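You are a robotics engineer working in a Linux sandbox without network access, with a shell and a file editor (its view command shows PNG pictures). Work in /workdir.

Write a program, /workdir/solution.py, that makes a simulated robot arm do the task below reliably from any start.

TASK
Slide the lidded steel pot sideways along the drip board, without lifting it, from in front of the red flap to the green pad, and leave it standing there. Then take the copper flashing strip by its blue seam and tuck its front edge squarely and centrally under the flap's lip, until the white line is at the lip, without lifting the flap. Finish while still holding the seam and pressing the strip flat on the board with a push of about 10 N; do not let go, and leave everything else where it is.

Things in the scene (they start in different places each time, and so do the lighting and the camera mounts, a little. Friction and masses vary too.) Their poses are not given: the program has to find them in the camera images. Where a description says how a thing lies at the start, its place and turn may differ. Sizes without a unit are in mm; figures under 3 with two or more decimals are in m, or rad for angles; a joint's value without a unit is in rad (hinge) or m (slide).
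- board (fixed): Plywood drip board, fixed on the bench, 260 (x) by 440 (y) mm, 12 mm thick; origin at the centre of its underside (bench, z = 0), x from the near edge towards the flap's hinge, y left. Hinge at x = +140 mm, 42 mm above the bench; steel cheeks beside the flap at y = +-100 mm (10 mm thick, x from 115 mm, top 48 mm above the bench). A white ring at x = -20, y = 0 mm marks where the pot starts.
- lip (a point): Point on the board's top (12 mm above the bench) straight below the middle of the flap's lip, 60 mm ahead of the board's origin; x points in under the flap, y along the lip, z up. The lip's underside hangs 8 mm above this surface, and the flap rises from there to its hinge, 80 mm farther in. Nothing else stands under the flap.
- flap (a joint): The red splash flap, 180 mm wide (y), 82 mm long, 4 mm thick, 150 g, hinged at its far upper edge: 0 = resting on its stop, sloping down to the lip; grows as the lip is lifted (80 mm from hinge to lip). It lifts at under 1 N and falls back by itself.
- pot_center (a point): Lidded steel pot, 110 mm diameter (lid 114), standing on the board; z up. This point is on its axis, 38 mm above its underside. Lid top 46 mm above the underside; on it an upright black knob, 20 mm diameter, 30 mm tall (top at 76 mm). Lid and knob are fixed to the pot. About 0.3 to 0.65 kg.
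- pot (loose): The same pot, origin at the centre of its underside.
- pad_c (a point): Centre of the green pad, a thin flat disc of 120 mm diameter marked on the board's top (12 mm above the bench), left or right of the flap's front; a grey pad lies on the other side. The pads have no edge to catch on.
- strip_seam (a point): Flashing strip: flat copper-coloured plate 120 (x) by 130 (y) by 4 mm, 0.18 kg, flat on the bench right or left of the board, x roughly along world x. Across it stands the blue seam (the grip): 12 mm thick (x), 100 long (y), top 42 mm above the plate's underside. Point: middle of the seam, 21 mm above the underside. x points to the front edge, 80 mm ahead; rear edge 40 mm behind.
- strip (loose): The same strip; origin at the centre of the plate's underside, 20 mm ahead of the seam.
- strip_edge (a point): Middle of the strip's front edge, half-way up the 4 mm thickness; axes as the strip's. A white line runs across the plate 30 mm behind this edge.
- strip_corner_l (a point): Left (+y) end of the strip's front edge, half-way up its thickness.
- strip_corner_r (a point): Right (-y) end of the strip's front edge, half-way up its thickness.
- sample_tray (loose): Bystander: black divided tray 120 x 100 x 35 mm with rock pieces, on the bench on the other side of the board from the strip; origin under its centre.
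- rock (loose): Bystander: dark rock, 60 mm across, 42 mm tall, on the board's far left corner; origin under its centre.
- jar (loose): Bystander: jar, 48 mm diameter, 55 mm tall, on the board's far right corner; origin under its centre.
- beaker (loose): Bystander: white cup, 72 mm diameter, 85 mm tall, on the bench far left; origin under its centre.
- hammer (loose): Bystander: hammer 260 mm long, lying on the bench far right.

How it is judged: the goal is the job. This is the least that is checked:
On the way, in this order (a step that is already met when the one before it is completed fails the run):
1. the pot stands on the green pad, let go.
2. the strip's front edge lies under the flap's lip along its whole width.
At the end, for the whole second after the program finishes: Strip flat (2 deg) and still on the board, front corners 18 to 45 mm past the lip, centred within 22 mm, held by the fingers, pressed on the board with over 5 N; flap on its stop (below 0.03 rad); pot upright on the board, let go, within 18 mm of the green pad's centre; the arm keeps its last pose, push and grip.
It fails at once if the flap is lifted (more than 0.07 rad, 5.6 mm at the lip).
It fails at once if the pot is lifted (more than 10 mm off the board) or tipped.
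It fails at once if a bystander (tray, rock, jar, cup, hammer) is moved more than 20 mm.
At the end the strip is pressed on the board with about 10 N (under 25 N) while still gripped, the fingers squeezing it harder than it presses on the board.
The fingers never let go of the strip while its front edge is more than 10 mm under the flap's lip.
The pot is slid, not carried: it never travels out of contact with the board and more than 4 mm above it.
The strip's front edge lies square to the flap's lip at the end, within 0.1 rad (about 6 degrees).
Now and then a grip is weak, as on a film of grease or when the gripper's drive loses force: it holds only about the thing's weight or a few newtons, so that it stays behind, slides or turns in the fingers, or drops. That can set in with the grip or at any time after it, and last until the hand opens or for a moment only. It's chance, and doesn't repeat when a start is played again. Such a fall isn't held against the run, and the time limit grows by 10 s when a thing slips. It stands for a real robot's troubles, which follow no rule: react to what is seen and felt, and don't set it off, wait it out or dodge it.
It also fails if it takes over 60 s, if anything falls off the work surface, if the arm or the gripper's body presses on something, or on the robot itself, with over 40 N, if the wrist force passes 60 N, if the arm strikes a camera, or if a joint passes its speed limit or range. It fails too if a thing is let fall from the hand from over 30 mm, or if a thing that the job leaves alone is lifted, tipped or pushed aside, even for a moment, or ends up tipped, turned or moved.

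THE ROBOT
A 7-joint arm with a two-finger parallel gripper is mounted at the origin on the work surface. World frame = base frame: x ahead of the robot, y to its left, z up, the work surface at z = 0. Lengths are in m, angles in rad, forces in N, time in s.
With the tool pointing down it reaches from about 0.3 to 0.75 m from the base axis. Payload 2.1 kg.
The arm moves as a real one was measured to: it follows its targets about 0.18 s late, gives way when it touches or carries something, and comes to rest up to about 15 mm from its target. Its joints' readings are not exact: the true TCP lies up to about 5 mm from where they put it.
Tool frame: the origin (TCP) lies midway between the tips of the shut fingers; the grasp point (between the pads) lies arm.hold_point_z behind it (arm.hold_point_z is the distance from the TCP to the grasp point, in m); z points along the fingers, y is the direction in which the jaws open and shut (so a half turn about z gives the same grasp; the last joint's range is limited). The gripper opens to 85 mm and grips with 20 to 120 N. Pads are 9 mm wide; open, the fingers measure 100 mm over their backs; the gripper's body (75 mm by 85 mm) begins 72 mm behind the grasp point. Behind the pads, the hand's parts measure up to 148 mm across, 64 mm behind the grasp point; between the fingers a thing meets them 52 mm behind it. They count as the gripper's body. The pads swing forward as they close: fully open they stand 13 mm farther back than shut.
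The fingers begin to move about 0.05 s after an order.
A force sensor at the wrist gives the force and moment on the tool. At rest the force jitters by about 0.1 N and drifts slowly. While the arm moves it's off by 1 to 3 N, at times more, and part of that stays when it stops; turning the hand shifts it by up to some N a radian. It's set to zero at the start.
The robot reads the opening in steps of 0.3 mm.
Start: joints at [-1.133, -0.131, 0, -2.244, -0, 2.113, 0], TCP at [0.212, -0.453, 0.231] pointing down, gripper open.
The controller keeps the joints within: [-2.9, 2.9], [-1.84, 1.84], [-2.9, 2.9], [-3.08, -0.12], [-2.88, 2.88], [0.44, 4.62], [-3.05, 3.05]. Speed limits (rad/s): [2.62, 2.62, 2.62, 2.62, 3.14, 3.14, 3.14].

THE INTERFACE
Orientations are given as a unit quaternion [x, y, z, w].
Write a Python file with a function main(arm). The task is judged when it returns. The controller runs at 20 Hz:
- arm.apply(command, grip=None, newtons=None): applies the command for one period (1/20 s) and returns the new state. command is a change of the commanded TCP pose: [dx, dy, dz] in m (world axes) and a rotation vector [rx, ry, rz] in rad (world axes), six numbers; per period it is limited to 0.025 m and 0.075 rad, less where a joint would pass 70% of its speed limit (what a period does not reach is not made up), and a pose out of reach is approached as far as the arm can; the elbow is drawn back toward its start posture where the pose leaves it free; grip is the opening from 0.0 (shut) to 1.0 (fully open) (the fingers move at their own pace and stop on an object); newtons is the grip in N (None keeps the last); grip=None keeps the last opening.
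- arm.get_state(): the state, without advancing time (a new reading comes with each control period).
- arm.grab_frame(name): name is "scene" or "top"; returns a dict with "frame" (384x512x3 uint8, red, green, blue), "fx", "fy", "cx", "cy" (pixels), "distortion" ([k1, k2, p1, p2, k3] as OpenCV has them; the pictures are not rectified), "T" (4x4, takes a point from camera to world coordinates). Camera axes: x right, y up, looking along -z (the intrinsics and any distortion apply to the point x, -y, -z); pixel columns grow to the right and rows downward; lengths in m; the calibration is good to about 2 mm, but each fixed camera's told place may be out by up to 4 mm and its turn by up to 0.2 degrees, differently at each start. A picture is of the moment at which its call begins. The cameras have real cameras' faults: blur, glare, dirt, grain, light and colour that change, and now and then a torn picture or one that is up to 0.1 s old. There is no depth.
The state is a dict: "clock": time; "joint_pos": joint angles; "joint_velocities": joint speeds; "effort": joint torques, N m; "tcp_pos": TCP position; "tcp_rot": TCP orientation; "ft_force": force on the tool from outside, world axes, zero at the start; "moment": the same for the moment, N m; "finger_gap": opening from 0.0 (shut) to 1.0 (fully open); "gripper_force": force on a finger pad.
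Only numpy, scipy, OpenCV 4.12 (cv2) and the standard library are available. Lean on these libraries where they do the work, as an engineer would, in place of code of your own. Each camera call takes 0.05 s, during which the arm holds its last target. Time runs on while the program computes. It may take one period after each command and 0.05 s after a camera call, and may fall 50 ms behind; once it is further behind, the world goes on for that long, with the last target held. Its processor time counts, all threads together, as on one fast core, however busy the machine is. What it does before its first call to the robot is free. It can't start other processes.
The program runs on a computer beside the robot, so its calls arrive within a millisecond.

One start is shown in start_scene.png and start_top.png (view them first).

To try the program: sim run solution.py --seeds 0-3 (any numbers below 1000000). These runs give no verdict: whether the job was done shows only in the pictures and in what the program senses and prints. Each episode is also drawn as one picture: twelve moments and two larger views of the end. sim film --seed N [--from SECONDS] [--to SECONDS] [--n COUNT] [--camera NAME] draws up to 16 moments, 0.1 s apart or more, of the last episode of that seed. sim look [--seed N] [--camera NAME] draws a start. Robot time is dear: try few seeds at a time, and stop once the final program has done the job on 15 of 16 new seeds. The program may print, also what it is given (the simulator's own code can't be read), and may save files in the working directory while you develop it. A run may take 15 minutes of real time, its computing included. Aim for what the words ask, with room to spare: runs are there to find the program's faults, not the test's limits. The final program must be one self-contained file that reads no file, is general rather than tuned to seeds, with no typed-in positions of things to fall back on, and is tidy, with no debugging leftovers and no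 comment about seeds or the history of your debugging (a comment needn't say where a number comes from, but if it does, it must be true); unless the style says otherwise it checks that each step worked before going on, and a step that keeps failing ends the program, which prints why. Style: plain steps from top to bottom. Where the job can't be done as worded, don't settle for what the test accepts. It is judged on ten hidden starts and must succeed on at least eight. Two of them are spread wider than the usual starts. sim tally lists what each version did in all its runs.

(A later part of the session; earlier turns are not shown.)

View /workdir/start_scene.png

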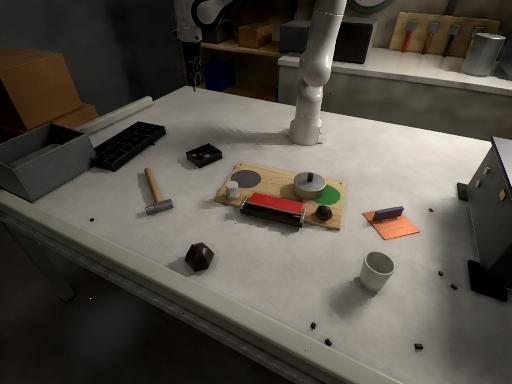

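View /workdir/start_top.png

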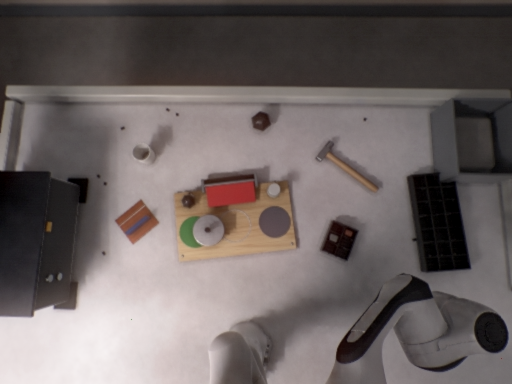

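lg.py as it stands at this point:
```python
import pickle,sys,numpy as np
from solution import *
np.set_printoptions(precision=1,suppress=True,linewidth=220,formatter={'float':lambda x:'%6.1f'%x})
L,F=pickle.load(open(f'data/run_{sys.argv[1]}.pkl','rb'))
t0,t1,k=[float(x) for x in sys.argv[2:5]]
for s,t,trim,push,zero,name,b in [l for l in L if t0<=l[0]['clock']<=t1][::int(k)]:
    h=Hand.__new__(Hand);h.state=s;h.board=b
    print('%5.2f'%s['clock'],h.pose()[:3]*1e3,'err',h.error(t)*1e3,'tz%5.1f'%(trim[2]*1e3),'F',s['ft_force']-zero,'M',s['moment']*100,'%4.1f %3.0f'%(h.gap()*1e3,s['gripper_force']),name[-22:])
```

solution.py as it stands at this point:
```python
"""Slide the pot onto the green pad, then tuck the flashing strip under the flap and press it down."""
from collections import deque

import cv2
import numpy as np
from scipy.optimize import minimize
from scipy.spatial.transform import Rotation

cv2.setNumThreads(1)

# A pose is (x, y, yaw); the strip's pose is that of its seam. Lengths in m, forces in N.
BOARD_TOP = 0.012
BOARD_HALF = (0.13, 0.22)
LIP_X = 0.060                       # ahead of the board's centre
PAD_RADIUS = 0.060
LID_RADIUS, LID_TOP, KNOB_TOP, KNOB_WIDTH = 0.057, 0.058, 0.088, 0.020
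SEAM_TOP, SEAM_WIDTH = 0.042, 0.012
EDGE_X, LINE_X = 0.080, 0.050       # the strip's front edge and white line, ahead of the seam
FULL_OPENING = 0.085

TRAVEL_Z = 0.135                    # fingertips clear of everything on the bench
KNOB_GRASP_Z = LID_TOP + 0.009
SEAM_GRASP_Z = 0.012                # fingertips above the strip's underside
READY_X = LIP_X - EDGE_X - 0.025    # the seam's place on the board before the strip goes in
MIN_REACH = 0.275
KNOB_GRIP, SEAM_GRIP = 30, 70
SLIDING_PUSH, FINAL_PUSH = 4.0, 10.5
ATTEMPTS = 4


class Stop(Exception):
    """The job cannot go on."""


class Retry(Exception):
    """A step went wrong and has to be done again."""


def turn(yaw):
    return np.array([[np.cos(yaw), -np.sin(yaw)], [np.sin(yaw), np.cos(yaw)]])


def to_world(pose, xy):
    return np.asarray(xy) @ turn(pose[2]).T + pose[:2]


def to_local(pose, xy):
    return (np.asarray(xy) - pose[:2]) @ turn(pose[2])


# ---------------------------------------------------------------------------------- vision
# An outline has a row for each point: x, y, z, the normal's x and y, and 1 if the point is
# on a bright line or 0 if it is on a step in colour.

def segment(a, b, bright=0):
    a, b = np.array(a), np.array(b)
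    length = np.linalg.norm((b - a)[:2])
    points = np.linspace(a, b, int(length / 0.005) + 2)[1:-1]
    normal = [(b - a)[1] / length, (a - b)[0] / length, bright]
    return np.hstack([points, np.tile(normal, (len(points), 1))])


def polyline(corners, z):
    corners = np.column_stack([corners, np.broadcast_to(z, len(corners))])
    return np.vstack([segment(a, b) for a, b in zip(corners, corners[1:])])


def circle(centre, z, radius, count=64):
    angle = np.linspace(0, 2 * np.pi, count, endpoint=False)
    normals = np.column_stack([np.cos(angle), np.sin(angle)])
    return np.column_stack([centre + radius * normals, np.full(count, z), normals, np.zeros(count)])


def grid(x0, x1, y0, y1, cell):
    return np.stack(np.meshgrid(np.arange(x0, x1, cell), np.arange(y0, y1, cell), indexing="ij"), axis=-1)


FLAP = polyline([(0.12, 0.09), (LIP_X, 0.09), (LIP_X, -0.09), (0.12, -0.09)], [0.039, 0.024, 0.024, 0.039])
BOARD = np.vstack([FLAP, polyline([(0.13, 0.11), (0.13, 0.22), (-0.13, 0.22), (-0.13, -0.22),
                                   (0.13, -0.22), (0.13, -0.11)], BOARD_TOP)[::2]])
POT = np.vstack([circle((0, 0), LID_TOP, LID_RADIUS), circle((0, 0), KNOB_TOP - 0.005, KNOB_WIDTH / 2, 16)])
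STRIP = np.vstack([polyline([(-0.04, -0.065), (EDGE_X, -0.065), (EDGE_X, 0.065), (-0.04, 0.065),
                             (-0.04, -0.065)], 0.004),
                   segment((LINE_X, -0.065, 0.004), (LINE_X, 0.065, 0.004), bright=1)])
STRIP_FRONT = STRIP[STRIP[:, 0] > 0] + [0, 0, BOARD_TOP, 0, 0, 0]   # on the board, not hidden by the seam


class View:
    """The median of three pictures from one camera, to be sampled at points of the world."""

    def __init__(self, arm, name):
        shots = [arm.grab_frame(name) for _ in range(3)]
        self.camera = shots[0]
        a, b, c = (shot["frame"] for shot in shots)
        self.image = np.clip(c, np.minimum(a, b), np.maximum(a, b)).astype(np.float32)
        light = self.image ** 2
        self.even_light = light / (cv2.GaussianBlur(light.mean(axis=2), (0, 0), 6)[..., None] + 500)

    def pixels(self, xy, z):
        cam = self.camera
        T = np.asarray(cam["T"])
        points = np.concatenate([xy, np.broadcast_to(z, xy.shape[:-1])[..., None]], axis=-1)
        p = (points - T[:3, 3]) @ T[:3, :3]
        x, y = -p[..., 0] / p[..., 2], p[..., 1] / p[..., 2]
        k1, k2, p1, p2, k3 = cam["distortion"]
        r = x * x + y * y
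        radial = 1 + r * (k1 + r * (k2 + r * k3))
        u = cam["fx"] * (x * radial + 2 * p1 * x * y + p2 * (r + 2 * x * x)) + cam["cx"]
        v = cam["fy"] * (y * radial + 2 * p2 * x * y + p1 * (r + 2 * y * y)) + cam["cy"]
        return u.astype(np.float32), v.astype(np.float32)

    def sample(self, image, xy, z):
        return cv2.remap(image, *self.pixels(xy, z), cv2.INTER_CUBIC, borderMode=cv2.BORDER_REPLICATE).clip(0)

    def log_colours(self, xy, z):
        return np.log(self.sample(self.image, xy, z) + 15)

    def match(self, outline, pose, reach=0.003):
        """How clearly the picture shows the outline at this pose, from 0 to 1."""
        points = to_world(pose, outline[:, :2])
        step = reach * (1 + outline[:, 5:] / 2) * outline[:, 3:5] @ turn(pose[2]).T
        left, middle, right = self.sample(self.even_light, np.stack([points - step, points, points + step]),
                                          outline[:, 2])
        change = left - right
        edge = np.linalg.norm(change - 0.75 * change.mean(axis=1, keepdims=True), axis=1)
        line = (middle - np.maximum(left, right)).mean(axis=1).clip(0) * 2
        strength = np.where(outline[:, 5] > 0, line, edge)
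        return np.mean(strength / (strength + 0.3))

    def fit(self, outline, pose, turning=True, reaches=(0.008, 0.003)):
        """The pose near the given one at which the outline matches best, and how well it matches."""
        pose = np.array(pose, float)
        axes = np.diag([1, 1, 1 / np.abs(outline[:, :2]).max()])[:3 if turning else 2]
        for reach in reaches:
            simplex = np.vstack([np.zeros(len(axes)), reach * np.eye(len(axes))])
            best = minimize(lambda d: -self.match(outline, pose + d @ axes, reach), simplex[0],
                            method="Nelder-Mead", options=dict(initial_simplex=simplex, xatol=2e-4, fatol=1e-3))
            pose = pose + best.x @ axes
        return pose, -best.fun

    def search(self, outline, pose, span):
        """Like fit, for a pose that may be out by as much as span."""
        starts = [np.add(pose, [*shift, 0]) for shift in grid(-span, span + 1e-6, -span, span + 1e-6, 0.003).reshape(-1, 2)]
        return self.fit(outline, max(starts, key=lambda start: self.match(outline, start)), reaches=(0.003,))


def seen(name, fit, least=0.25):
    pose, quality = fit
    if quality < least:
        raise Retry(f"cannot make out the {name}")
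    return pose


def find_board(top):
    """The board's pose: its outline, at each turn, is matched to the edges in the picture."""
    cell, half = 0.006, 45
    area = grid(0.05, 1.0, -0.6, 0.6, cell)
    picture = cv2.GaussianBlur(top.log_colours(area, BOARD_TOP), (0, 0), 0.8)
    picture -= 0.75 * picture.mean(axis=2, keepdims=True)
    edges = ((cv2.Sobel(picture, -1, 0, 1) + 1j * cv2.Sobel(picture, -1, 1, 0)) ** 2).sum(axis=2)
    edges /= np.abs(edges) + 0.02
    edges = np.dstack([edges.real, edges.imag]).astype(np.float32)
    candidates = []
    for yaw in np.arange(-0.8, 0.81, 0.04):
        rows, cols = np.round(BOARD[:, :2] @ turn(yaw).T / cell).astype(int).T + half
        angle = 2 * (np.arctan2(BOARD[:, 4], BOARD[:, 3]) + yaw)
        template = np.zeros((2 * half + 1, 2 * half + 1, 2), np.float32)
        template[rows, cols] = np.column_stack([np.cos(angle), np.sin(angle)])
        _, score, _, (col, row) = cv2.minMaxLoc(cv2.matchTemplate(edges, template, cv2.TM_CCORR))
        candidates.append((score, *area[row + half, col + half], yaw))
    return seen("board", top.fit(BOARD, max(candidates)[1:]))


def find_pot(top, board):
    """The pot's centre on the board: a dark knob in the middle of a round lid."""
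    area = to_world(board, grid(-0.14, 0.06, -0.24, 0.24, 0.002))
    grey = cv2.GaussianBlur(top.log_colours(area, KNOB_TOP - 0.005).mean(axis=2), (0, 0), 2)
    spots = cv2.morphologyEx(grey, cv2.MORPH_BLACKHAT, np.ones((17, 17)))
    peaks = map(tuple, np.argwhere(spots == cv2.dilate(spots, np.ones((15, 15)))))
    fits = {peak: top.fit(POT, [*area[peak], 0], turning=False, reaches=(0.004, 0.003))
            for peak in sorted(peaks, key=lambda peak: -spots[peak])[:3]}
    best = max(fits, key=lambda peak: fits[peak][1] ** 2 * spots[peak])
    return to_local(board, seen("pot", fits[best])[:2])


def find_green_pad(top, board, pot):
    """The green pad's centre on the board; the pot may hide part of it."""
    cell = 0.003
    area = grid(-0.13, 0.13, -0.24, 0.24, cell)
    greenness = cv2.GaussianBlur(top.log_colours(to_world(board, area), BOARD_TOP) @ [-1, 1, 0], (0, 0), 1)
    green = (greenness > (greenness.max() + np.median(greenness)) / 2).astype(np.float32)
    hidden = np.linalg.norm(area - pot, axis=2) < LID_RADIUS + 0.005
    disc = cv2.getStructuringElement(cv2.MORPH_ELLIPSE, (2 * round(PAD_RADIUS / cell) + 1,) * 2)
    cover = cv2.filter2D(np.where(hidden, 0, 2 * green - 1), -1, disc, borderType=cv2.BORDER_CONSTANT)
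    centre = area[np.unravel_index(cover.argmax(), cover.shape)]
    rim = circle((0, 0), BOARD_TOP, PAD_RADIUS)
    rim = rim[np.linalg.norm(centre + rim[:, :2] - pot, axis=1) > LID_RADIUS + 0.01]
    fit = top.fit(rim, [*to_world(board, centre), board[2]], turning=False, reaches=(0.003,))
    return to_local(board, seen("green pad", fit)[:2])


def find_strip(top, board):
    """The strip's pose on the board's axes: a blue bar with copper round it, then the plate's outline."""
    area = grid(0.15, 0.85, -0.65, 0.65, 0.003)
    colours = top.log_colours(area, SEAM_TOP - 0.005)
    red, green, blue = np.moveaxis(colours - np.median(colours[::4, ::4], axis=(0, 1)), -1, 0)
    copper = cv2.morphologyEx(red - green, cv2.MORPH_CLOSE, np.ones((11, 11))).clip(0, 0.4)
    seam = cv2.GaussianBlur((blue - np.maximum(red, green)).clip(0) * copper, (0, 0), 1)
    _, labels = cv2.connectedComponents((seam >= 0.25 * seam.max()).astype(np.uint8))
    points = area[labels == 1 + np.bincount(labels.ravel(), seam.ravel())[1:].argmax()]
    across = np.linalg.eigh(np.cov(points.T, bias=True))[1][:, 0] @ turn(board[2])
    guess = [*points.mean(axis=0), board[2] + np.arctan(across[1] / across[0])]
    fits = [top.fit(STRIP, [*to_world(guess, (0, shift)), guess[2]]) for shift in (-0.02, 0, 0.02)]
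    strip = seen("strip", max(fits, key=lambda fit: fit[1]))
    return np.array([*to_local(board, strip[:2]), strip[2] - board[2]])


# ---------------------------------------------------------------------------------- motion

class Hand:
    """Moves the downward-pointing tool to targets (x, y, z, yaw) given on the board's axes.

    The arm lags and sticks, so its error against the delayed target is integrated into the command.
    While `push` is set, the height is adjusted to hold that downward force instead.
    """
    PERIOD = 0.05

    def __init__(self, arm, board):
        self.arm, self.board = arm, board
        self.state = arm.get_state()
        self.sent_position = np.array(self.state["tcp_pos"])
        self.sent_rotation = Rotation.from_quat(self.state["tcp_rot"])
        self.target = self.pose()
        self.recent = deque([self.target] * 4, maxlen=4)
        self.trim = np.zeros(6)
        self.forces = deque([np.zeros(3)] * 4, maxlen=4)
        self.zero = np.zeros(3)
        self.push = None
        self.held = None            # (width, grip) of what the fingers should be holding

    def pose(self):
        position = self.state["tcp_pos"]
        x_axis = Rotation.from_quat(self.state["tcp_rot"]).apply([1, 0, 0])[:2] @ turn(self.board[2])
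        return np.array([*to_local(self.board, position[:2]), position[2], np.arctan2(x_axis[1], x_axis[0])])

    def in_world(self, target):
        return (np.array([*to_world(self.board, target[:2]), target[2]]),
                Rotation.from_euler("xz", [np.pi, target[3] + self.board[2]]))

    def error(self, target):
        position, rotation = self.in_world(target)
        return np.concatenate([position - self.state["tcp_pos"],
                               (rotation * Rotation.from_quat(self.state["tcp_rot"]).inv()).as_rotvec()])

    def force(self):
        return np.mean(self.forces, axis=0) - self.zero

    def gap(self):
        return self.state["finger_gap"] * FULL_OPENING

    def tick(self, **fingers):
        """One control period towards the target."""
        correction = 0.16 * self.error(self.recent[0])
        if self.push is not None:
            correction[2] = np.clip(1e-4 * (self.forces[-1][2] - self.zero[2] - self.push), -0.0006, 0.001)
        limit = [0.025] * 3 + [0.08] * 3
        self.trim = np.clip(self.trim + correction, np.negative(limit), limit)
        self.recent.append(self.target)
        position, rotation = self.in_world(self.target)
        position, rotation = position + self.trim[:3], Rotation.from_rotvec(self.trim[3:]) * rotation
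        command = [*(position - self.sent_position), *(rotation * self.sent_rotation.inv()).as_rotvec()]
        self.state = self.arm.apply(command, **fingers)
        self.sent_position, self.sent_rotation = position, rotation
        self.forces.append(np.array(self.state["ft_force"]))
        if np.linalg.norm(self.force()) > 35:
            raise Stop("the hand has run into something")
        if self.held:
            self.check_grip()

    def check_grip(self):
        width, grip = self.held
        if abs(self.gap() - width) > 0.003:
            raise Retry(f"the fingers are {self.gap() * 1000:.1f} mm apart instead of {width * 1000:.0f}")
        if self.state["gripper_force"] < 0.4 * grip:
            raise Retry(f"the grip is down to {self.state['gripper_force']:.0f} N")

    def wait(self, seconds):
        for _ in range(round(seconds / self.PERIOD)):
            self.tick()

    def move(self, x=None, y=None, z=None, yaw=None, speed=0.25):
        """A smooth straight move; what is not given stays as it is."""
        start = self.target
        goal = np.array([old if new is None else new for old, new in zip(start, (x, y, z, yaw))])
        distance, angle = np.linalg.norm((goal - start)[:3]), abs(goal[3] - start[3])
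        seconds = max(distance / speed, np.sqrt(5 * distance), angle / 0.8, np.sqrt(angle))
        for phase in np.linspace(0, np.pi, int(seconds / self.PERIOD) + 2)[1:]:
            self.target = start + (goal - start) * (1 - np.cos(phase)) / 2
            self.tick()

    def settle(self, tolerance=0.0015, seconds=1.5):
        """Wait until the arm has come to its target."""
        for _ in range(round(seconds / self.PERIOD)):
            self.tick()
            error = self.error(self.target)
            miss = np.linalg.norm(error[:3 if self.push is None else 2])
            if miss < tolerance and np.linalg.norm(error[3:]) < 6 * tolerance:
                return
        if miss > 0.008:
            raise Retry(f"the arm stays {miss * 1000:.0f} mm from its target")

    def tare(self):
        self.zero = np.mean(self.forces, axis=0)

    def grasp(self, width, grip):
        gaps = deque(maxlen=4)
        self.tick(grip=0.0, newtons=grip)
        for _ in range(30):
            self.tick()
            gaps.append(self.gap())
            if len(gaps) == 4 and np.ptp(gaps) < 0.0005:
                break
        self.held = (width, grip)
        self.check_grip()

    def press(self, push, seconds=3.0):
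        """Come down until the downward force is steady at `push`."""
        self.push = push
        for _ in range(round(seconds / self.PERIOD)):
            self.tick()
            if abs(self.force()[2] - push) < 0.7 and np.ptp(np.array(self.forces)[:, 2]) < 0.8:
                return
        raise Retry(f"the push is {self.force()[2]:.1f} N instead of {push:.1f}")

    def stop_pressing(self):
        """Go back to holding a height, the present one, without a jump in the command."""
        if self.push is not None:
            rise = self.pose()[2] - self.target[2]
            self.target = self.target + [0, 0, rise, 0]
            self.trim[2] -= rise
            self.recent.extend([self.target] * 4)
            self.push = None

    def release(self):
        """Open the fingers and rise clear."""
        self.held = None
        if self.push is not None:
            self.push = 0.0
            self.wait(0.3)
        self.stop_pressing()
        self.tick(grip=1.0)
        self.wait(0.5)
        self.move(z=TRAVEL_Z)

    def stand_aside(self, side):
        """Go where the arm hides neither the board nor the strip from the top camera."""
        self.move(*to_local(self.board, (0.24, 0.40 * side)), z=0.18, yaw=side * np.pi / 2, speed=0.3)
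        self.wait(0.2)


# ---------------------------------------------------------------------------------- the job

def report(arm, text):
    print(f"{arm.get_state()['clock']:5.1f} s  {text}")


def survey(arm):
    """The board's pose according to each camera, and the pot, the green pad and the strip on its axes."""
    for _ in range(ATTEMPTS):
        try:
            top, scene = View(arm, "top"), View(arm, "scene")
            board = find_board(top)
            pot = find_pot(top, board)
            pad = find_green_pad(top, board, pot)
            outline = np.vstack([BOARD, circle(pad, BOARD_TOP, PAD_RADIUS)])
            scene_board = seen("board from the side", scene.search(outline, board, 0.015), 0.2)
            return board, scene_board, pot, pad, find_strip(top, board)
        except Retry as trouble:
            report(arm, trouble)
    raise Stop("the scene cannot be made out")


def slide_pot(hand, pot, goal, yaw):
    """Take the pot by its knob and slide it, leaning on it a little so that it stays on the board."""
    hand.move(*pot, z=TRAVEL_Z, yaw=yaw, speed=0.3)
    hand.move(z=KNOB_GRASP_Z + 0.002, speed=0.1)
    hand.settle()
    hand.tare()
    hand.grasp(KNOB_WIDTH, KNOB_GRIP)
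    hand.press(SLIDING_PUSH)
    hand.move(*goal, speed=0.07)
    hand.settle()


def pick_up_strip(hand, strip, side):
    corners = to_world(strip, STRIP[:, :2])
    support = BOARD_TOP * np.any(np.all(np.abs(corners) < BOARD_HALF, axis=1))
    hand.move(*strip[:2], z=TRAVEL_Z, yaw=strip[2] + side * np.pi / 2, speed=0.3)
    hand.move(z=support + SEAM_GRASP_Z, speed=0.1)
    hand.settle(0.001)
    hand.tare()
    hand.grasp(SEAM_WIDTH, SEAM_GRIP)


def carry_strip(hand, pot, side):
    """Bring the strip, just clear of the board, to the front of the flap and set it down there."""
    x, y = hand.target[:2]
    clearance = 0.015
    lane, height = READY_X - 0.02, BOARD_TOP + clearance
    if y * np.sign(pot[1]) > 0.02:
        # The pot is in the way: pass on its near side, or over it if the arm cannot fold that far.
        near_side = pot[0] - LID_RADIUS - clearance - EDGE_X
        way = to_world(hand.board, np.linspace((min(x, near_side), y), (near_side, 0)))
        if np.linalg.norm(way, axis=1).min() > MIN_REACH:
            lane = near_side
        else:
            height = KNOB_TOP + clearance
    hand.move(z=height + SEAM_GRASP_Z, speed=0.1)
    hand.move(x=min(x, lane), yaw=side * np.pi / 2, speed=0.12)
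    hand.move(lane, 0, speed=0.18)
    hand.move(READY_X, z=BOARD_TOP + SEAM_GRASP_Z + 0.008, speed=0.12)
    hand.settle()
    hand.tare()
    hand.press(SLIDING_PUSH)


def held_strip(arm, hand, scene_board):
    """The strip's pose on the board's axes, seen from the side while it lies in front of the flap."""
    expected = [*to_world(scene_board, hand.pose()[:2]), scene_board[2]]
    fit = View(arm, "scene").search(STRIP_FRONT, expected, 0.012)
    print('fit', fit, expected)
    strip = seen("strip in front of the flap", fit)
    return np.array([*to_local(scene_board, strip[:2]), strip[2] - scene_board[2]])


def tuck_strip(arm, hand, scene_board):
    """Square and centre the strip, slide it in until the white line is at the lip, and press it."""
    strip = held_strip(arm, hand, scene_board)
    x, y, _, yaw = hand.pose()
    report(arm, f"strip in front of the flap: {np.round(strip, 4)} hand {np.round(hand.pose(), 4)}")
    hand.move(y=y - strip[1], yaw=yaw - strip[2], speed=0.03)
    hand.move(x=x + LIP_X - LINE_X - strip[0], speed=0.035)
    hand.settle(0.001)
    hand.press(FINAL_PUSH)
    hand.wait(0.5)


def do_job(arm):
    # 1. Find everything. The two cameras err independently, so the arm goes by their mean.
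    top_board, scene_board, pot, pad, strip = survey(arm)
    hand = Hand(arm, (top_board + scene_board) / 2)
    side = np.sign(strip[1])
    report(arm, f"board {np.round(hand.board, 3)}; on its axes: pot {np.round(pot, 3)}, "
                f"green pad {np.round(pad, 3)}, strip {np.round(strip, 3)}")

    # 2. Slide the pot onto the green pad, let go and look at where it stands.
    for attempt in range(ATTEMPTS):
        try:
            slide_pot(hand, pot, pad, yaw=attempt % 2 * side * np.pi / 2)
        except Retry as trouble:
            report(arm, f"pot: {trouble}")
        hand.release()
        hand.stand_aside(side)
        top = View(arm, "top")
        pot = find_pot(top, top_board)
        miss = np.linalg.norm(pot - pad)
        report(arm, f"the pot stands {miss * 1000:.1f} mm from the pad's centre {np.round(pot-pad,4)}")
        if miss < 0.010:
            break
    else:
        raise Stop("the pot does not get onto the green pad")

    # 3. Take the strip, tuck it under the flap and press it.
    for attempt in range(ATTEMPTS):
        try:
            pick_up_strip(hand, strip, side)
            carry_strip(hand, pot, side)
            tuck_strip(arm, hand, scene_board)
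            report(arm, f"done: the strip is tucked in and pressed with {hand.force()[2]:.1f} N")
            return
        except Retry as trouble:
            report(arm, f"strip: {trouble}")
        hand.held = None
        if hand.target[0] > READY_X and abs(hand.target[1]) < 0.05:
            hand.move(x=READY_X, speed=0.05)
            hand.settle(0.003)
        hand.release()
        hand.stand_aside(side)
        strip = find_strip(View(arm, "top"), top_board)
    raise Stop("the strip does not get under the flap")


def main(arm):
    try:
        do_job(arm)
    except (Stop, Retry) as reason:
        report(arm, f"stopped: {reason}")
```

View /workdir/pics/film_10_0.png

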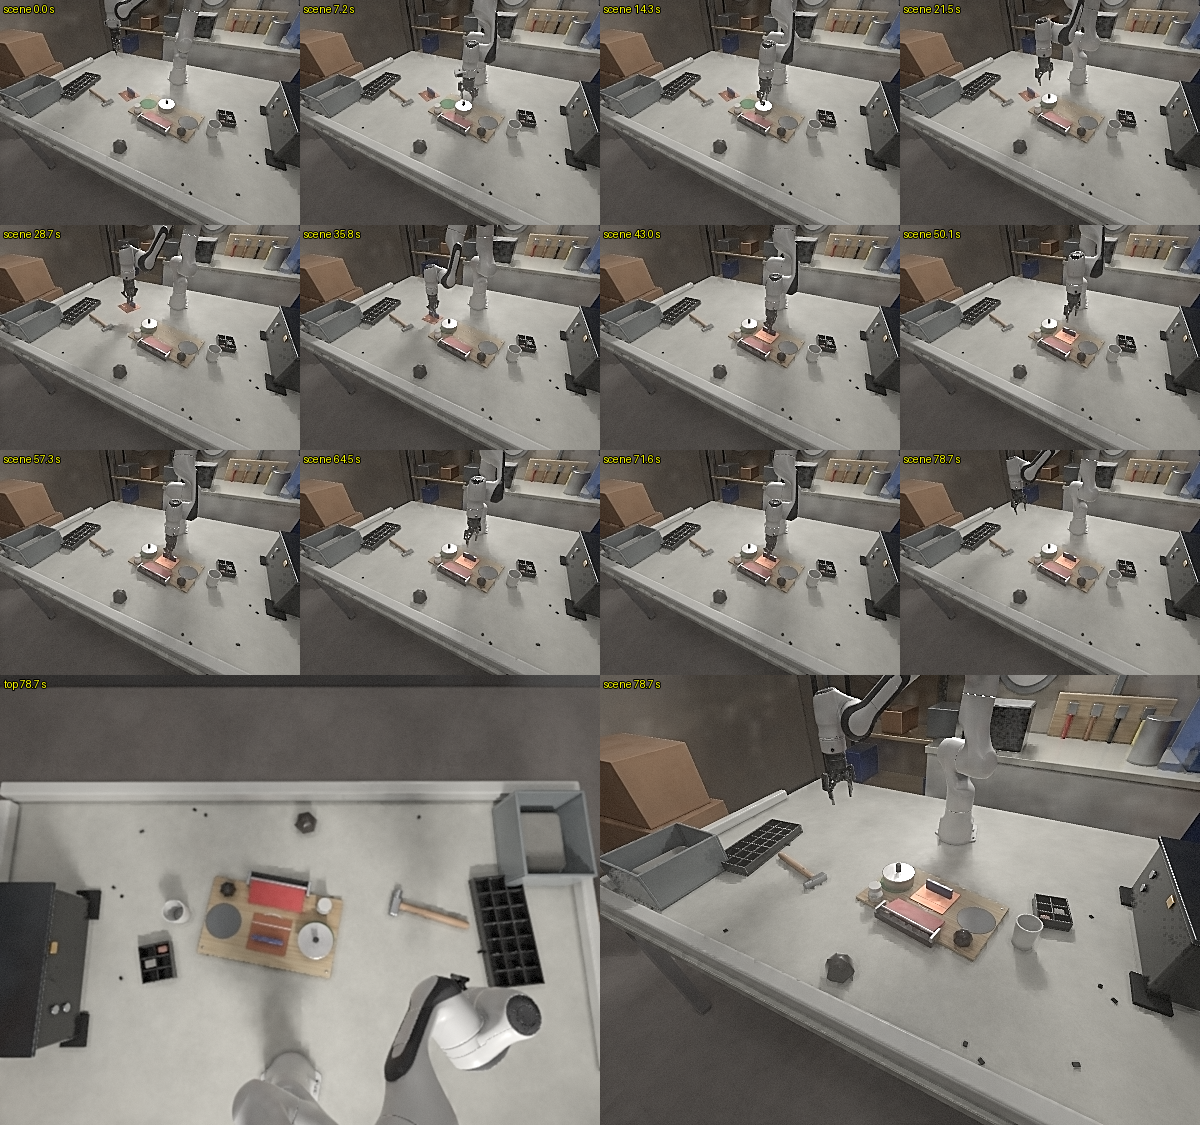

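```bash
cd /workdir; cat > idn.py <<'E'
import pickle,numpy as np
from solution import *
R=Rotation
np.set_printoptions(precision=4,suppress=True,linewidth=200)
DH=[(0,.333,0),(0,0,-1),(0,.316,1),(.0825,0,1),(-.0825,.384,-1),(0,0,1),(.088,0,1)]
def fk(q,L=0.):
    T=np.eye(4);Z=[];O=[]
    for (a,d,al),t in zip(DH,q):
        A=np.eye(4);A[:3,:3]=R.from_euler('XZ',[al*np.pi/2,t]).as_matrix();A[:3,3]=[a,0,0]+A[:3,2]*d
        T=T@A;Z.append(T[:3,2]);O.append(T[:3,3])
    p=T[:3,3]+L*T[:3,2];Z=np.array(Z)
    return p,T[:3,:3],np.vstack([np.cross(Z,p-np.array(O)).T,Z.T])
if __name__=='__main__':
  D=pickle.load(open('data/dyn.pkl','rb'))
  s=D[100][0];p,r,_=fk(s['joint_pos']);L=(s['tcp_pos']-p)@r;print(L,(R.from_matrix(r).inv()*R.from_quat(s['tcp_rot'])).as_rotvec());L=L[2]
  sets=[[(s,p,R.from_quat(q)) for s,p,q in D]]
  Lg,_=pickle.load(open('data/run_3a0ded_0.pkl','rb'));S=[]
  for s,t,trim,push,zero,name,b in Lg:
    h=Hand.__new__(Hand);h.board=b;p,r=h.in_world(t)
    if push is None:S.append((s,p+trim[:3],R.from_rotvec(trim[3:])*r))
  sets.append(S)
  for S in sets:
    A=[];B=[];V=np.array([s['joint_velocities'] for s,_,_ in S]);Ac=np.gradient(V,.05,axis=0)
    for i,(s,p,r) in enumerate(S):
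        J=fk(s['joint_pos'],L)[2];v=V[i]
        if np.abs(v).max()<.08:continue
        e=np.r_[p-s['tcp_pos'],(r*R.from_quat(s['tcp_rot']).inv()).as_rotvec()];W=np.array([1,1,1,.3,.3,.3])[:,None]
        A.append(W*np.hstack([J*v,J*np.tanh(v/.02),J*Ac[i]]));B.append(W[:,0]*e)
    A=np.vstack(A);B=np.hstack(B);x=np.linalg.lstsq(A,B,rcond=None)[0];print(x.reshape(3,7),(A@x-B).std(),B.std())
E
python3 idn.py; python3 lg.py 3a0ded_0 29.0 30 1 | cut -c1-200;python3 lg.py 3a0ded_0 6.2 6.45 1
```

```text
[ 0.     -0.      0.2984] [ 0.  0. -0.]
[[0.184  0.2807 0.1168 0.2557 0.0888 0.2832 0.1947]
 [0.0006 0.0008 0.0069 0.0028 0.0195 0.0022 0.0194]
 [0.0118 0.0207 0.0094 0.015  0.01   0.0118 0.0072]] 0.003049654610387523 0.01633479248788603
[[0.1595 0.1972 0.1482 0.2143 0.1282 0.234  0.1783]
 [0.0045 0.0116 0.005  0.0057 0.0172 0.01   0.0194]
 [0.005  0.0194 0.015  0.0129 0.0055 0.015  0.0098]] 0.004474938291809833 0.01977756397288979
29.02 [ -63.7 -345.8  113.7] err [  -0.4    4.5    1.3   -5.8  -21.1   30.3] tz -0.7 F [  -0.2    0.7   -1.3] M [  -6.8   -4.7    0.0]  9.6  70 carry_strip/move
29.07 [ -65.0 -346.1  112.4] err [   1.7    8.3    2.6   -6.3  -20.8   14.5] tz -0.5 F [  -0.6    0.4   -1.6] M [  -3.8    1.7   -3.0]  9.6  69 carry_strip/move
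29.12 [ -65.8 -345.8  111.2] err [   3.4   12.8    3.8   -6.2  -20.2    1.8] tz -0.1 F [   0.0    0.6   -1.5] M [  -6.2   -6.7    0.5]  9.6  69 carry_strip/move
29.17 [ -66.5 -345.3  109.9] err [   5.2   17.9    5.1   -5.8  -19.5   -7.8] tz  0.5 F [   0.1   -0.2   -1.7] M [  -9.8   -7.9    1.0] 11.3  21 carry_strip/move
29.22 [ -67.1 -344.2  108.9] err [   5.5   16.8    6.1   -5.1  -18.7  -14.5] tz  1.4 F [  -0.5   -0.6   -1.6] M [ -12.6   -5.8    0.2] 11.3  15 release
29.27 [ -67.2 -342.4  108.4] err [   5.3   15.0    6.6   -3.6  -17.4  -19.5] tz  2.3 F [  -0.6    0.1   -0.4] M [  -7.5   -6.3    0.5] 17.4   0 release/wait
29.32 [ -66.9 -340.2  108.7] err [   4.6   12.9    6.3   -1.5  -15.2  -24.8] tz  3.4 F [  -0.7    0.4    0.1] M [  -4.1   -8.5   -0.2] 24.7   0 release/wait
29.37 [ -66.4 -338.1  109.6] err [   3.7   10.9    5.4    0.9  -12.7  -30.0] tz  4.4 F [  -0.4    0.5    0.1] M [  -3.5   -8.4   -0.8] 32.3   0 release/wait
29.42 [ -66.0 -336.2  110.9] err [   2.9    9.2    4.1    3.3  -10.2  -34.5] tz  5.3 F [  -0.5    0.5    0.4] M [  -3.3   -8.6    0.6] 39.8   0 release/wait
29.47 [ -65.7 -334.7  112.3] err [   2.3    7.7    2.7    5.6   -7.6  -38.3] tz  5.9 F [  -0.4    1.0   -0.0] M [  -2.6   -8.5   -0.3] 47.1   0 release/wait
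29.52 [ -65.5 -333.4  113.9] err [   1.8    6.5    1.1    7.9   -5.1  -41.5] tz  6.4 F [  -0.7    1.5   -0.1] M [  -1.6   -7.2   -0.1] 54.6   0 release/wait
29.57 [ -65.4 -332.3  115.3] err [   1.5    5.4   -0.3   10.0   -2.6  -44.0] tz  6.5 F [  -0.6    0.9    0.2] M [  -2.4   -6.9   -0.1] 62.2   0 release/wait
29.62 [ -65.4 -331.3  116.5] err [   1.3    4.5   -1.5   11.4   -0.2  -44.9] tz  6.5 F [  -0.9    1.3   -0.2] M [  -1.6   -5.5    1.0] 69.5   0 release/wait
29.67 [ -65.4 -330.4  117.3] err [   1.2    3.5   -2.3   11.8    2.0  -43.4] tz  6.3 F [  -0.5    0.8   -0.2] M [  -2.4   -6.2    0.7] 77.0   0 release/wait
29.72 [ -65.6 -329.5  117.9] err [   1.1    2.6   -2.9   11.6    3.8  -39.9] tz  5.9 F [  -0.4    0.8   -0.1] M [  -2.0   -6.1    0.1] 84.0   0 release/wait
29.77 [ -65.7 -328.6  118.2] err [   1.1    1.8   -2.2   10.9    5.2  -35.3] tz  5.4 F [  -0.5    1.0    0.2] M [  -2.8   -5.6    0.2] 84.9   0 release/move
29.82 [ -65.8 -327.9  118.3] err [   1.0    1.0    0.5    9.8    6.1  -30.0] tz  4.9 F [  -0.5    1.3    0.0] M [  -1.9   -4.7    0.4] 84.9   0 release/move
29.87 [ -65.8 -327.2  118.3] err [   0.9    0.4    4.5    8.8    6.7  -24.3] tz  4.4 F [  -0.6    0.8   -0.3] M [  -1.0   -4.7    0.0] 84.9   0 release/move
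29.92 [ -65.5 -326.8  118.4] err [   0.5    0.0    8.8    8.1    7.8  -18.8] tz  3.9 F [  -0.3    1.0   -0.6] M [  -2.6   -6.0   -0.3] 84.9   0 release/move
29.97 [ -65.2 -326.5  119.0] err [   0.1   -0.2   12.2    8.0    9.2  -13.5] tz  3.5 F [  -0.1    0.9   -0.5] M [  -4.4   -6.3    1.2] 84.9   0 release/move
 6.22 [ -46.6  -24.8   70.2] err [   1.3    0.2   -1.2    1.1   -0.6    0.1] tz -5.1 F [  -0.6    0.4    2.9] M [  20.1   24.3    3.0] 17.1  30 slide_pot/press
 6.27 [ -46.5  -24.8   70.2] err [   1.3    0.2   -1.2    1.0   -0.6    0.1] tz -5.2 F [  -0.7    0.3    3.0] M [  19.2   27.7    2.3] 17.1  30 slide_pot/press
 6.32 [ -46.5  -24.8   70.2] err [   1.3    0.2   -1.2    0.8   -0.7    0.1] tz -5.3 F [  -0.7    0.4    3.2] M [  18.3   29.8    2.2] 17.1  30 slide_pot/press
 6.37 [ -47.0  -24.8   70.0] err [   1.8    0.2   -1.0    0.9   -1.9   -0.0] tz -5.3 F [ -11.6    2.5    3.4] M [ 108.4  364.0    2.1] 15.1  17 slide_pot/press
 6.42 [ -48.5  -25.0   68.8] err [   3.3    0.1    0.2    1.4   -5.5   -0.6] tz -5.0 F [  -0.8    0.1   -0.2] M [   0.6   14.0    1.0]  2.9   0 release/wait
```

```bash
cd /workdir; cat > fake.py <<'E'
from idn import *
L=.2984
Q0=np.array([-1.133,-.131,0,-2.244,0,2.113,0])
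def rotv(M): return cv2.Rodrigues(M)[0].ravel()
class Fake:
    def __init__(s,a=[.15,.24,.11,.21,.08,.24,.14],f=[.002,.006,.006,.004,.019,.006,.02],m=[.008,.015,.008,.01,.004,.006,.003],dl=4):
        s.a,s.f,s.m=map(np.array,(a,f,m));s.q=Q0.copy();s.qc=Q0.copy();s.v=np.zeros(7);s.h=[s.qc.copy()]*dl;s.t=0
        s.p,s.r,_=fk(s.q,L)
    def get_state(s):
        p,r,_=fk(s.q,L);return dict(clock=s.t,tcp_pos=p,tcp_rot=R.from_matrix(r).as_quat(),ft_force=np.zeros(3),joint_pos=s.q.copy(),finger_gap=1,gripper_force=0)
    def apply(s,c,**k):
        s.p=s.p+c[:3];s.r=R.from_rotvec(c[3:]).as_matrix()@s.r
        for i in range(2):
            p,r,J=fk(s.qc,L);P=np.linalg.pinv(J)
            s.qc=s.qc+P@np.r_[s.p-p,rotv(s.r@r.T)]+(i==0)*.05*(np.eye(7)-P@J)@(Q0-s.qc)
        for i in range(10):
            s.h.append(s.qc.copy());u=s.h.pop(0)-s.q
            v=s.m*s.v+.005*u;v=np.sign(v)*np.maximum(np.abs(v)-.005*s.f,0);s.v=v/(s.m+.005*s.a);s.q=s.q+.005*s.v
        s.t+=.05;return s.get_state()
def run(kp,ki,tau,dl,**kw):
    a=Fake(**kw);s=a.get_state();ref=np.r_[s['tcp_pos'],-1.133];sp=s['tcp_pos'];sr=R.from_quat(s['tcp_rot']);I=np.zeros(6);mod=ref.copy();h=[ref]*dl;out=[]
    def err(t): return np.r_[t[:3]-s['tcp_pos'],(R.from_euler('xz',[np.pi,t[3]])*R.from_quat(s['tcp_rot']).inv()).as_rotvec()]
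    for g,T in [((.45,0,.135,-1.57),2),((.45,0,.07,-1.57),.8),((.45,0,.07,0),1.8),((.45,.15,.07,0),2.5),((.35,.4,.135,1.9),2.3),((.35,.4,.012,1.9),1.2),((.35,.4,.04,1.9),.5),((.33,.4,.04,1.57),.7),((.33,0,.04,1.57),2.2),((.42,0,.03,1.57),.8),((.475,0,.03,1.57),1.5)]:
        g=np.array(g);r0=ref.copy();n=int(T*20);dev=0;st=None
        for i in range(n+30):
            ref=r0+(g-r0)*(1-np.cos(np.pi*min(1,(i+1)/n)))/2
            e=err(mod);I+=ki*.05*e;h.append(ref);mod=mod+(h.pop(0)-mod)*(1-np.exp(-.05/tau))
            tr=I+kp*e;p=ref[:3]+tr[:3];r=R.from_rotvec(tr[3:])*R.from_euler('xz',[np.pi,ref[3]])
            s=a.apply(np.r_[p-sp,(r*sr.inv()).as_rotvec()]);sp,sr=p,r
            d=g[:3]-r0[:3];u=np.clip((s['tcp_pos']-r0[:3])@d/(d@d+1e-9),0,1);dev=max(dev,np.linalg.norm(s['tcp_pos']-r0[:3]-u*d))
            e=err(g)
            if i>=n and np.linalg.norm(e[:3])<.0012 and np.linalg.norm(e[3:])<.007: break
        out.append((dev*1e3,(i-n)/20))
    o=np.array(out);print(kp,ki,tau,dl,'dev',o[:,0].round(1),'t',o[:,1].round(1),o.sum(0).round(1))
if __name__=='__main__':
  for c in [(0,3.2,.001,3),(0,2,.15,1),(.5,2,.15,1),(.5,3,.15,1),(1,3,.15,1),(1,5,.15,1),(1,3,.1,2),(1.5,4,.15,1),(1.5,6,.15,1),(1.5,4,.1,2),(2,6,.15,1)]: run(*c)
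E
python3 fake.py
```

```text
0 3.2 0.001 3 dev [ 9.6 10.5  1.5  2.   4.6 17.6  5.6  4.8 11.6  8.2  3. ] t [1.1 1.1 0.2 0.  1.2 1.4 1.4 1.4 1.4 1.4 0.8] [79.  11.6]
0 2 0.15 1 dev [ 9.6  7.   1.9  2.2  4.8 14.7  7.5  3.8 10.   6.   4.4] t [1.4 1.4 1.  0.2 1.2 1.4 1.4 1.  1.4 1.4 0.6] [72.  12.4]
0.5 2 0.15 1 dev [ 6.7  6.2  1.9  1.5  3.7 11.   5.   1.2  7.3  4.8  1.9] t [0.9 1.4 1.1 0.2 1.2 1.4 1.2 1.2 1.2 0.8 0.3] [51.2 11. ]
0.5 3 0.15 1 dev [ 6.4  5.7  1.1  1.4  3.3 10.1  5.3  1.7  8.   4.7  3.5] t [0.6 1.4 0.8 0.2 0.8 1.2 1.2 0.8 0.9 1.2 0.3] [51.1  9.3]
1 3 0.15 1 dev [5.  5.2 1.3 1.2 2.8 8.2 4.6 1.2 6.4 4.1 1.1] t [0.5 1.4 0.8 0.2 0.8 1.2 0.8 0.8 0.8 0.5 0.2] [41.1  8.2]
1 5 0.15 1 dev [4.4 4.  0.9 1.1 2.5 7.4 5.  1.3 7.1 4.  1.8] t [0.4 1.  0.5 0.1 0.5 0.9 0.4 0.8 0.6 0.6 0.2] [39.5  6.1]
1 3 0.1 2 dev [5.  5.  1.1 1.2 2.6 8.3 4.5 1.3 6.5 4.1 1.8] t [0.4 1.4 0.6 0.1 0.8 1.1 1.  0.8 0.6 0.8 0.1] [41.4  7.6]
1.5 4 0.15 1 dev [3.9 4.4 1.1 1.3 2.3 6.6 4.7 1.2 5.9 3.4 0.8] t [0.4 0.3 0.6 0.1 0.6 1.  0.6 0.6 0.7 0.4 0.2] [35.6  5.6]
1.5 6 0.15 1 dev [3.5 3.5 1.1 0.9 2.2 6.2 4.5 1.3 6.3 3.4 0.8] t [0.4 0.4 0.5 0.1 0.5 0.8 0.3 0.4 0.6 0.4 0.2] [33.7  4.6]
1.5 4 0.1 2 dev [4.  4.1 1.1 1.  2.1 6.8 4.3 1.3 5.9 3.5 1.1] t [0.3 1.1 0.4 0.1 0.6 0.8 0.6 0.6 0.6 0.5 0. ] [35.2  5.6]
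2 6 0.15 1 dev [3.1 3.5 1.2 0.9 2.  5.3 4.5 1.2 5.8 3.1 0.8] t [0.4 0.2 0.5 0.1 0.5 0.7 0.2 0.4 0.6 0.4 0.1] [31.3  4.1]
```

```bash
cd /workdir; cat > ed.py <<'E'
s=open('solution.py').read()
a=s.index('# ---------------------------------------------------------------------------------- motion')
s=s[:a]+'''# ---------------------------------------------------------------------------------- motion

class Hand:
    """Moves the downward-pointing tool to targets (x, y, z, yaw) given on the board's axes.

    The arm lags and sticks, so a PI loop trims the command until the arm follows a lagged copy of
    the target. While `push` is set, the height is trimmed to hold that downward force instead.
    """
    PERIOD = 0.05
    TRIM_LIMIT = np.array([0.03] * 3 + [0.08] * 3)

    def __init__(self, arm, board):
        self.arm, self.board = arm, board
        self.state = arm.get_state()
        self.sent_position = np.array(self.state["tcp_pos"])
        self.sent_rotation = Rotation.from_quat(self.state["tcp_rot"])
        self.target = self.previous = self.lagged = self.pose()
        self.trim = np.zeros(6)
        self.forces = deque([np.zeros(3)] * 4, maxlen=4)
        self.zero = np.zeros(3)
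        self.push = None
        self.held = None            # (width, grip) of what the fingers should be holding

    def pose(self):
        position = self.state["tcp_pos"]
        x_axis = Rotation.from_quat(self.state["tcp_rot"]).apply([1, 0, 0])[:2] @ turn(self.board[2])
        return np.array([*to_local(self.board, position[:2]), position[2], np.arctan2(x_axis[1], x_axis[0])])

    def in_world(self, target):
        return (np.array([*to_world(self.board, target[:2]), target[2]]),
                Rotation.from_euler("xz", [np.pi, target[3] + self.board[2]]))

    def error(self, target):
        position, rotation = self.in_world(target)
        return np.concatenate([position - self.state["tcp_pos"],
                               (rotation * Rotation.from_quat(self.state["tcp_rot"]).inv()).as_rotvec()])

    def force(self):
        return np.mean(self.forces, axis=0) - self.zero

    def gap(self):
        return self.state["finger_gap"] * FULL_OPENING

    def tick(self, **fingers):
        """One control period towards the target."""
        error = self.error(self.lagged)
        step = 0.22 * error
        if self.push is not None:
            error[2] = 0
            step[2] = np.clip(2.2e-4 * (self.forces[-1][2] - self.zero[2] - self.push), -0.001, 0.001)
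        self.trim = np.clip(self.trim + step, -self.TRIM_LIMIT, self.TRIM_LIMIT)
        self.lagged = self.lagged + 0.28 * (self.previous - self.lagged)
        self.previous = self.target
        offset = self.trim + error
        position, rotation = self.in_world(self.target)
        position, rotation = position + offset[:3], Rotation.from_rotvec(offset[3:]) * rotation
        command = [*(position - self.sent_position), *(rotation * self.sent_rotation.inv()).as_rotvec()]
        self.state = self.arm.apply(command, **fingers)
        self.sent_position, self.sent_rotation = position, rotation
        self.forces.append(np.array(self.state["ft_force"]))
        if np.linalg.norm(self.force()) > 35:
            raise Stop("the hand has run into something")
        if self.held:
            self.check_grip()

    def check_grip(self):
        width, grip = self.held
        if not -0.005 < self.gap() - width < 0.003:
            raise Retry(f"the fingers are {self.gap() * 1000:.1f} mm apart instead of {width * 1000:.0f}")
        if self.state["gripper_force"] < 0.5 * grip:
            raise Slip(f"the grip is down to {self.state['gripper_force']:.0f} N")

    def wait(self, seconds):
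        for _ in range(round(seconds / self.PERIOD)):
            self.tick()

    def move(self, x=None, y=None, z=None, yaw=None, speed=0.3):
        """A smooth straight move at a mean speed; what is not given stays as it is."""
        start = self.target
        goal = np.array([old if new is None else new for old, new in zip(start, (x, y, z, yaw))])
        distance, angle = np.linalg.norm((goal - start)[:3]), abs(goal[3] - start[3])
        seconds = max(distance / speed, np.sqrt(8 * distance), angle / 0.85, np.sqrt(angle))
        for phase in np.linspace(0, np.pi, int(seconds / self.PERIOD) + 2)[1:]:
            self.target = start + (goal - start) * (1 - np.cos(phase)) / 2
            self.tick()

    def settle(self, tolerance=0.0015):
        """Wait until the arm has come to its target and stays there."""
        good = 0
        for _ in range(30):
            self.tick()
            error = self.error(self.target)
            miss = np.linalg.norm(error[:3 if self.push is None else 2])
            good = good + 1 if miss < tolerance and np.linalg.norm(error[3:]) < 6 * tolerance else 0
            if good == 2:
                return
        if miss > 0.006:
            raise Retry(f"the arm stays {miss * 1000:.0f} mm from its target")

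    def tare(self):
        self.zero = np.mean(self.forces, axis=0)

    def set_fingers(self, gap, newtons=None):
        """Order an opening and wait until the fingers have stopped."""
        gaps = deque([-1.0], maxlen=3)
        self.tick(grip=gap / FULL_OPENING, newtons=newtons)
        for _ in range(30):
            self.tick()
            gaps.append(self.gap())
            if np.ptp(gaps) < 0.0005:
                return

    def grasp(self, width, grip):
        self.tare()
        self.set_fingers(0.0, grip)
        self.held = (width, grip)
        self.check_grip()

    def press(self, push):
        """Come down until the downward force is steady at `push`."""
        self.push = push
        for _ in range(80):
            self.tick()
            if abs(self.force()[2] - push) < 0.8 and np.ptp(np.array(self.forces)[:, 2]) < 1.0:
                return
        raise Retry(f"the push is {self.force()[2]:.1f} N instead of {push:.1f}")

    def let_go(self, gap=FULL_OPENING):
        """Take the push off, go back to holding the present height, and open the fingers."""
        self.held = None
        if self.push is not None:
            self.push = 0.0
            self.wait(0.3)
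            rise = np.array([0, 0, self.pose()[2] - self.target[2], 0])
            self.target, self.previous, self.lagged = self.target + rise, self.previous + rise, self.lagged + rise
            self.trim[2] -= rise[2]
            self.push = None
        self.set_fingers(gap)


# ---------------------------------------------------------------------------------- the job

def report(arm, text):
    print(f"{arm.get_state()['clock']:5.1f} s  {text}")


def look(arm, find):
    """Run a search on the top camera's picture, with new pictures if it fails."""
    for _ in range(ATTEMPTS):
        try:
            return find(View(arm, "top"))
        except Retry as trouble:
            report(arm, trouble)
    raise Stop("the cameras do not show what is needed")


def survey(top, scene):
    """The board's pose according to each camera, and the pot, the green pad and the strip on its axes."""
    board = find_board(top)
    pot = find_pot(top, board)
    pad = find_green_pad(top, board, pot)
    outline = np.vstack([BOARD, circle(pad, BOARD_TOP, PAD_RADIUS)])
    scene_board = seen("board from the side", scene.search(outline, board, 0.015, 0.015), 0.2)
    return board, scene_board, pot, pad, find_strip(top, board)


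def look_again(arm, hand, top_board, side):
    """Let go, take the arm out of the top camera's way, and find the pot and the strip."""
    hand.let_go()
    hand.move(z=TRAVEL_Z)
    hand.move(*to_local(hand.board, (0.25, 0.38 * side)), z=0.17, yaw=side * np.pi / 2)
    return look(arm, lambda top: (find_pot(top, top_board), find_strip(top, top_board)))


def slide_pot(arm, hand, pot, pad):
    """Take the pot by its knob and slide it, leaning on it a little so that it stays on the board."""
    # The pads are narrower than the knob, so it is first nudged to the middle from the other two sides.
    hand.move(*pot, z=TRAVEL_Z, yaw=np.copysign(np.pi / 2, hand.target[3]))
    hand.move(z=KNOB_GRASP_Z)
    hand.settle()
    hand.set_fingers(KNOB_WIDTH + 0.001, KNOB_GRIP)
    hand.set_fingers(KNOB_WIDTH + 0.03)
    hand.move(yaw=0)
    for _ in range(ATTEMPTS):
        try:
            hand.settle()
            hand.grasp(KNOB_WIDTH, KNOB_GRIP)
            hand.press(POT_PUSH)
            hand.move(*pad, speed=0.08)
            hand.settle(0.003)
            return
        except Slip as trouble:
            report(arm, f"pot: {trouble}; gripping again")
            hand.let_go(KNOB_WIDTH + 0.03)


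def support_height(strip):
    """Height of the strip's underside at the seam: on the bench, on the board, or leaning on its edge."""
    on_board = np.all(np.abs(to_world(strip, np.vstack([(0.02, 0), STRIP[:, :2]]))) < BOARD_HALF, axis=1)
    return BOARD_TOP * np.mean([on_board[0], on_board.any()])


def grip_strip(hand, strip, side):
    """Grip the seam. Returns the height the hand will have when the strip lies flat on the board."""
    support, yaw = support_height(strip), strip[2] + side * np.pi / 2
    if hand.target[2] >= TRAVEL_Z:
        hand.move(*strip[:2], z=TRAVEL_Z, yaw=yaw)
    hand.move(*strip[:2], z=support + SEAM_GRASP_Z, yaw=yaw)
    hand.settle(0.001)
    hand.grasp(SEAM_WIDTH, SEAM_GRIP)
    return hand.pose()[2] - support + BOARD_TOP


def carry_strip(hand, pot, side):
    """Bring the strip, just clear of the board, to the front of the flap."""
    x, y = hand.target[:2]
    clearance = 0.015
    lane, over_pot = READY_X - 0.02, False
    if y * np.sign(pot[1]) > 0.02:
        # The pot is in the way: pass on its near side, or over it if the arm cannot fold that far.
        near_side = pot[0] - LID_RADIUS - clearance - EDGE_X
        way = to_world(hand.board, np.linspace((min(x, near_side), y), (near_side, 0)))
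        over_pot = np.linalg.norm(way, axis=1).min() < MIN_REACH
        lane = lane if over_pot else near_side
    hand.move(z=BOARD_TOP + clearance + SEAM_GRASP_Z)
    hand.move(x=min(x, lane), yaw=side * np.pi / 2, speed=0.12)
    if over_pot:
        hand.move(z=KNOB_TOP + clearance + SEAM_GRASP_Z)
        held, hand.held = hand.held, None       # there is nowhere to set it down until the pot is passed
        hand.move(lane, 0, speed=0.2)
        hand.wait(0.2)
        hand.move(z=BOARD_TOP + 2 * clearance + SEAM_GRASP_Z)
        hand.held = held
    else:
        hand.move(lane, 0, speed=0.2)
    hand.move(READY_X, z=BOARD_TOP + 0.008 + SEAM_GRASP_Z, speed=0.12)
    hand.settle(0.003)
    hand.tare()


def check_seated(hand, flat_z):
    """A strip that has slid or turned in the fingers meets the board with the hand at another height."""
    rise = hand.pose()[2] - flat_z
    print('rise', round(rise*1e3,1))
    if abs(rise) > 0.002:
        raise Slip(f"it has shifted in the fingers: the hand is {rise * 1000:+.1f} mm off its height")


def tuck_strip(arm, hand, scene_board, flat_z, side):
    """Lay the strip on the board, centre it, slide it in until the white line is at the lip, and press it."""
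    hand.press(SLIDING_PUSH)
    check_seated(hand, flat_z)
    flat_z = hand.pose()[2]

    # The strip and the lip are seen by the same camera, so the camera's own error cancels.
    x, y, _, yaw = hand.pose()
    expected = [*to_world(scene_board, (x, y)), scene_board[2] + yaw - side * np.pi / 2]
    fit = View(arm, "scene").search(STRIP_FRONT, expected, 0.012, 0.03)
    strip = seen("strip in front of the flap", fit)
    offset = to_local(scene_board, strip[:2]) - (x, y)
    report(arm, f"the strip is seen {np.round(offset * 1000, 1)} mm and {strip[2] - expected[2]:.3f} rad from the hand {fit[1]:.2f}")
    if abs(strip[2] - expected[2]) > 0.07:
        raise Retry("it is not square in the fingers")

    hand.move(READY_X, -offset[1], yaw=side * np.pi / 2, speed=0.03)
    hand.move(LIP_X - LINE_X - offset[0], speed=0.035)
    hand.settle(0.0012)
    hand.press(FINAL_PUSH)
    hand.wait(0.4)
    check_seated(hand, flat_z)


def put_strip_down(hand):
    """After trouble: draw the strip back from under the flap, or lower it, so that the fingers may open."""
    hand.held = None
    if hand.push is not None:
        hand.push = 2.0
        hand.move(x=READY_X, speed=0.05)
        hand.settle(0.003)
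    elif hand.gap() > SEAM_WIDTH / 2:
        hand.move(z=min(hand.target[2], BOARD_TOP + 0.015 + SEAM_GRASP_Z))
        hand.wait(0.3)
        hand.tare()
        hand.press(SLIDING_PUSH)


def do_job(arm):
    # 1. Find everything. The two cameras err independently, so the arm goes by their mean.
    top_board, scene_board, pot, pad, strip = look(arm, lambda top: survey(top, View(arm, "scene")))
    hand = Hand(arm, (top_board + scene_board) / 2)
    side = np.sign(strip[1])
    report(arm, f"board {np.round(hand.board, 3)}; on its axes: pot {np.round(pot, 3)}, "
                f"green pad {np.round(pad, 3)}, strip {np.round(strip, 3)}")

    for _ in range(ATTEMPTS + 2):
        # 2. Slide the pot onto the green pad, let go, and look at where it stands.
        for _ in range(ATTEMPTS):
            if np.linalg.norm(pot - pad) < POT_TOLERANCE:
                break
            try:
                slide_pot(arm, hand, pot, pad)
            except Retry as trouble:
                report(arm, f"pot: {trouble}")
            pot, strip = look_again(arm, hand, top_board, side)
            report(arm, f"the pot stands {np.round((pot - pad) * 1000, 1)} mm from the pad's centre")
        else:
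            raise Stop("the pot does not get onto the green pad")

        # 3. Take the strip, tuck it under the flap and press it.
        try:
            flat_z = grip_strip(hand, strip, side)
            if np.linalg.norm((strip - (READY_X, 0, 0)) * (1, 1, 0.2)) > 0.02:
                carry_strip(hand, pot, side)
            tuck_strip(arm, hand, scene_board, flat_z, side)
            report(arm, f"done: the strip is tucked in and pressed with {hand.force()[2]:.1f} N")
            return
        except Retry as trouble:
            report(arm, f"strip: {trouble}")
            put_strip_down(hand)
            if isinstance(trouble, Slip) and hand.gap() > SEAM_WIDTH / 2:
                strip = hand.target[[0, 1, 3]] - (0, 0, side * np.pi / 2)
                hand.let_go(SEAM_WIDTH + 0.03)
            else:
                pot, strip = look_again(arm, hand, top_board, side)
    raise Stop("the strip does not get under the flap")


def main(arm):
    try:
        do_job(arm)
    except (Stop, Retry) as reason:
        report(arm, f"stopped: {reason}")
'''
s=s.replace('''def turn(yaw):''','''class Slip(Retry):
    """The grip has given way, but the thing is still between the fingers."""


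def turn(yaw):''')
s=s.replace("MIN_REACH = 0.275","MIN_REACH = 0.30").replace("SLIDING_PUSH, FINAL_PUSH = 4.0, 10.5","POT_PUSH, SLIDING_PUSH, FINAL_PUSH = 2.5, 4.0, 10.5\nPOT_TOLERANCE = 0.011")
a=s.index("    def search(");b=s.index("def seen(")
s=s[:a]+'''    def search(self, outline, pose, span_x, span_y):
        """Like fit, for a pose that may be out by as much as the spans along its own axes."""
        shifts = grid(-span_x, span_x + 1e-6, -span_y, span_y + 1e-6, 0.003).reshape(-1, 2)
        starts = [[*xy, pose[2]] for xy in to_world(pose, shifts)]
        return self.fit(outline, max(starts, key=lambda start: self.match(outline, start)), reaches=(0.003,))


'''+s[b:]
open('solution.py','w').write(s)
E
python3 ed.py; sed -i "s/survey(a)/survey(View(a,'top'),View(a,'scene'))/" tv.py; cat solution.py wrap.txt > dev.py; sim run dev.py --seeds 0-1
```

```text
seed 0: ran (34.96 s, 0.31 s of it while the program computed)
  peaks (forces smoothed over 0.04 s; joint_speed as a share of its limit): {'wrist_N': 9.61, 'joint_speed': 0.42}
  printed:
      0.5 s  board [ 0.466  0.066 -0.2  ]; on its axes: pot [-0.045 -0.024], green pad [-0.015 -0.153], strip [-0.043 -0.347 -0.274]
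     14.7 s  the pot stands [-5.3 -1.4] mm from the pad's centre
     18.6 s  strip: the grip is down to 19 N
    rise -0.4
     30.1 s  the strip is seen [-6.9 -2.4] mm and -0.022 rad from the hand 0.49
    rise 0.2
     33.4 s  done: the strip is tucked in and pressed with 10.6 N
    log 3a0ded_1
seed 1: ran (29.87 s, 0.28 s of it while the program computed)
  peaks (forces smoothed over 0.04 s; joint_speed as a share of its limit): {'wrist_N': 10.39, 'joint_speed': 0.41}
  printed:
      0.5 s  board [0.477 0.109 0.18 ]; on its axes: pot [-0.021 -0.008], green pad [-0.025  0.152], strip [-0.061  0.331 -0.074]
     14.9 s  the pot stands [-0.5  2.2] mm from the pad's centre
    rise -1.0
     25.1 s  the strip is seen [-1.5  3. ] mm and -0.019 rad from the hand 0.62
    rise -0.0
     28.3 s  done: the strip is tucked in and pressed with 10.1 N
    log 1e2ef5_0
seed 0 drawn, picture: /workdir/pics/film_12_0.png
seed 1 drawn, picture: /workdir/pics/film_12_1.png
2 run
```

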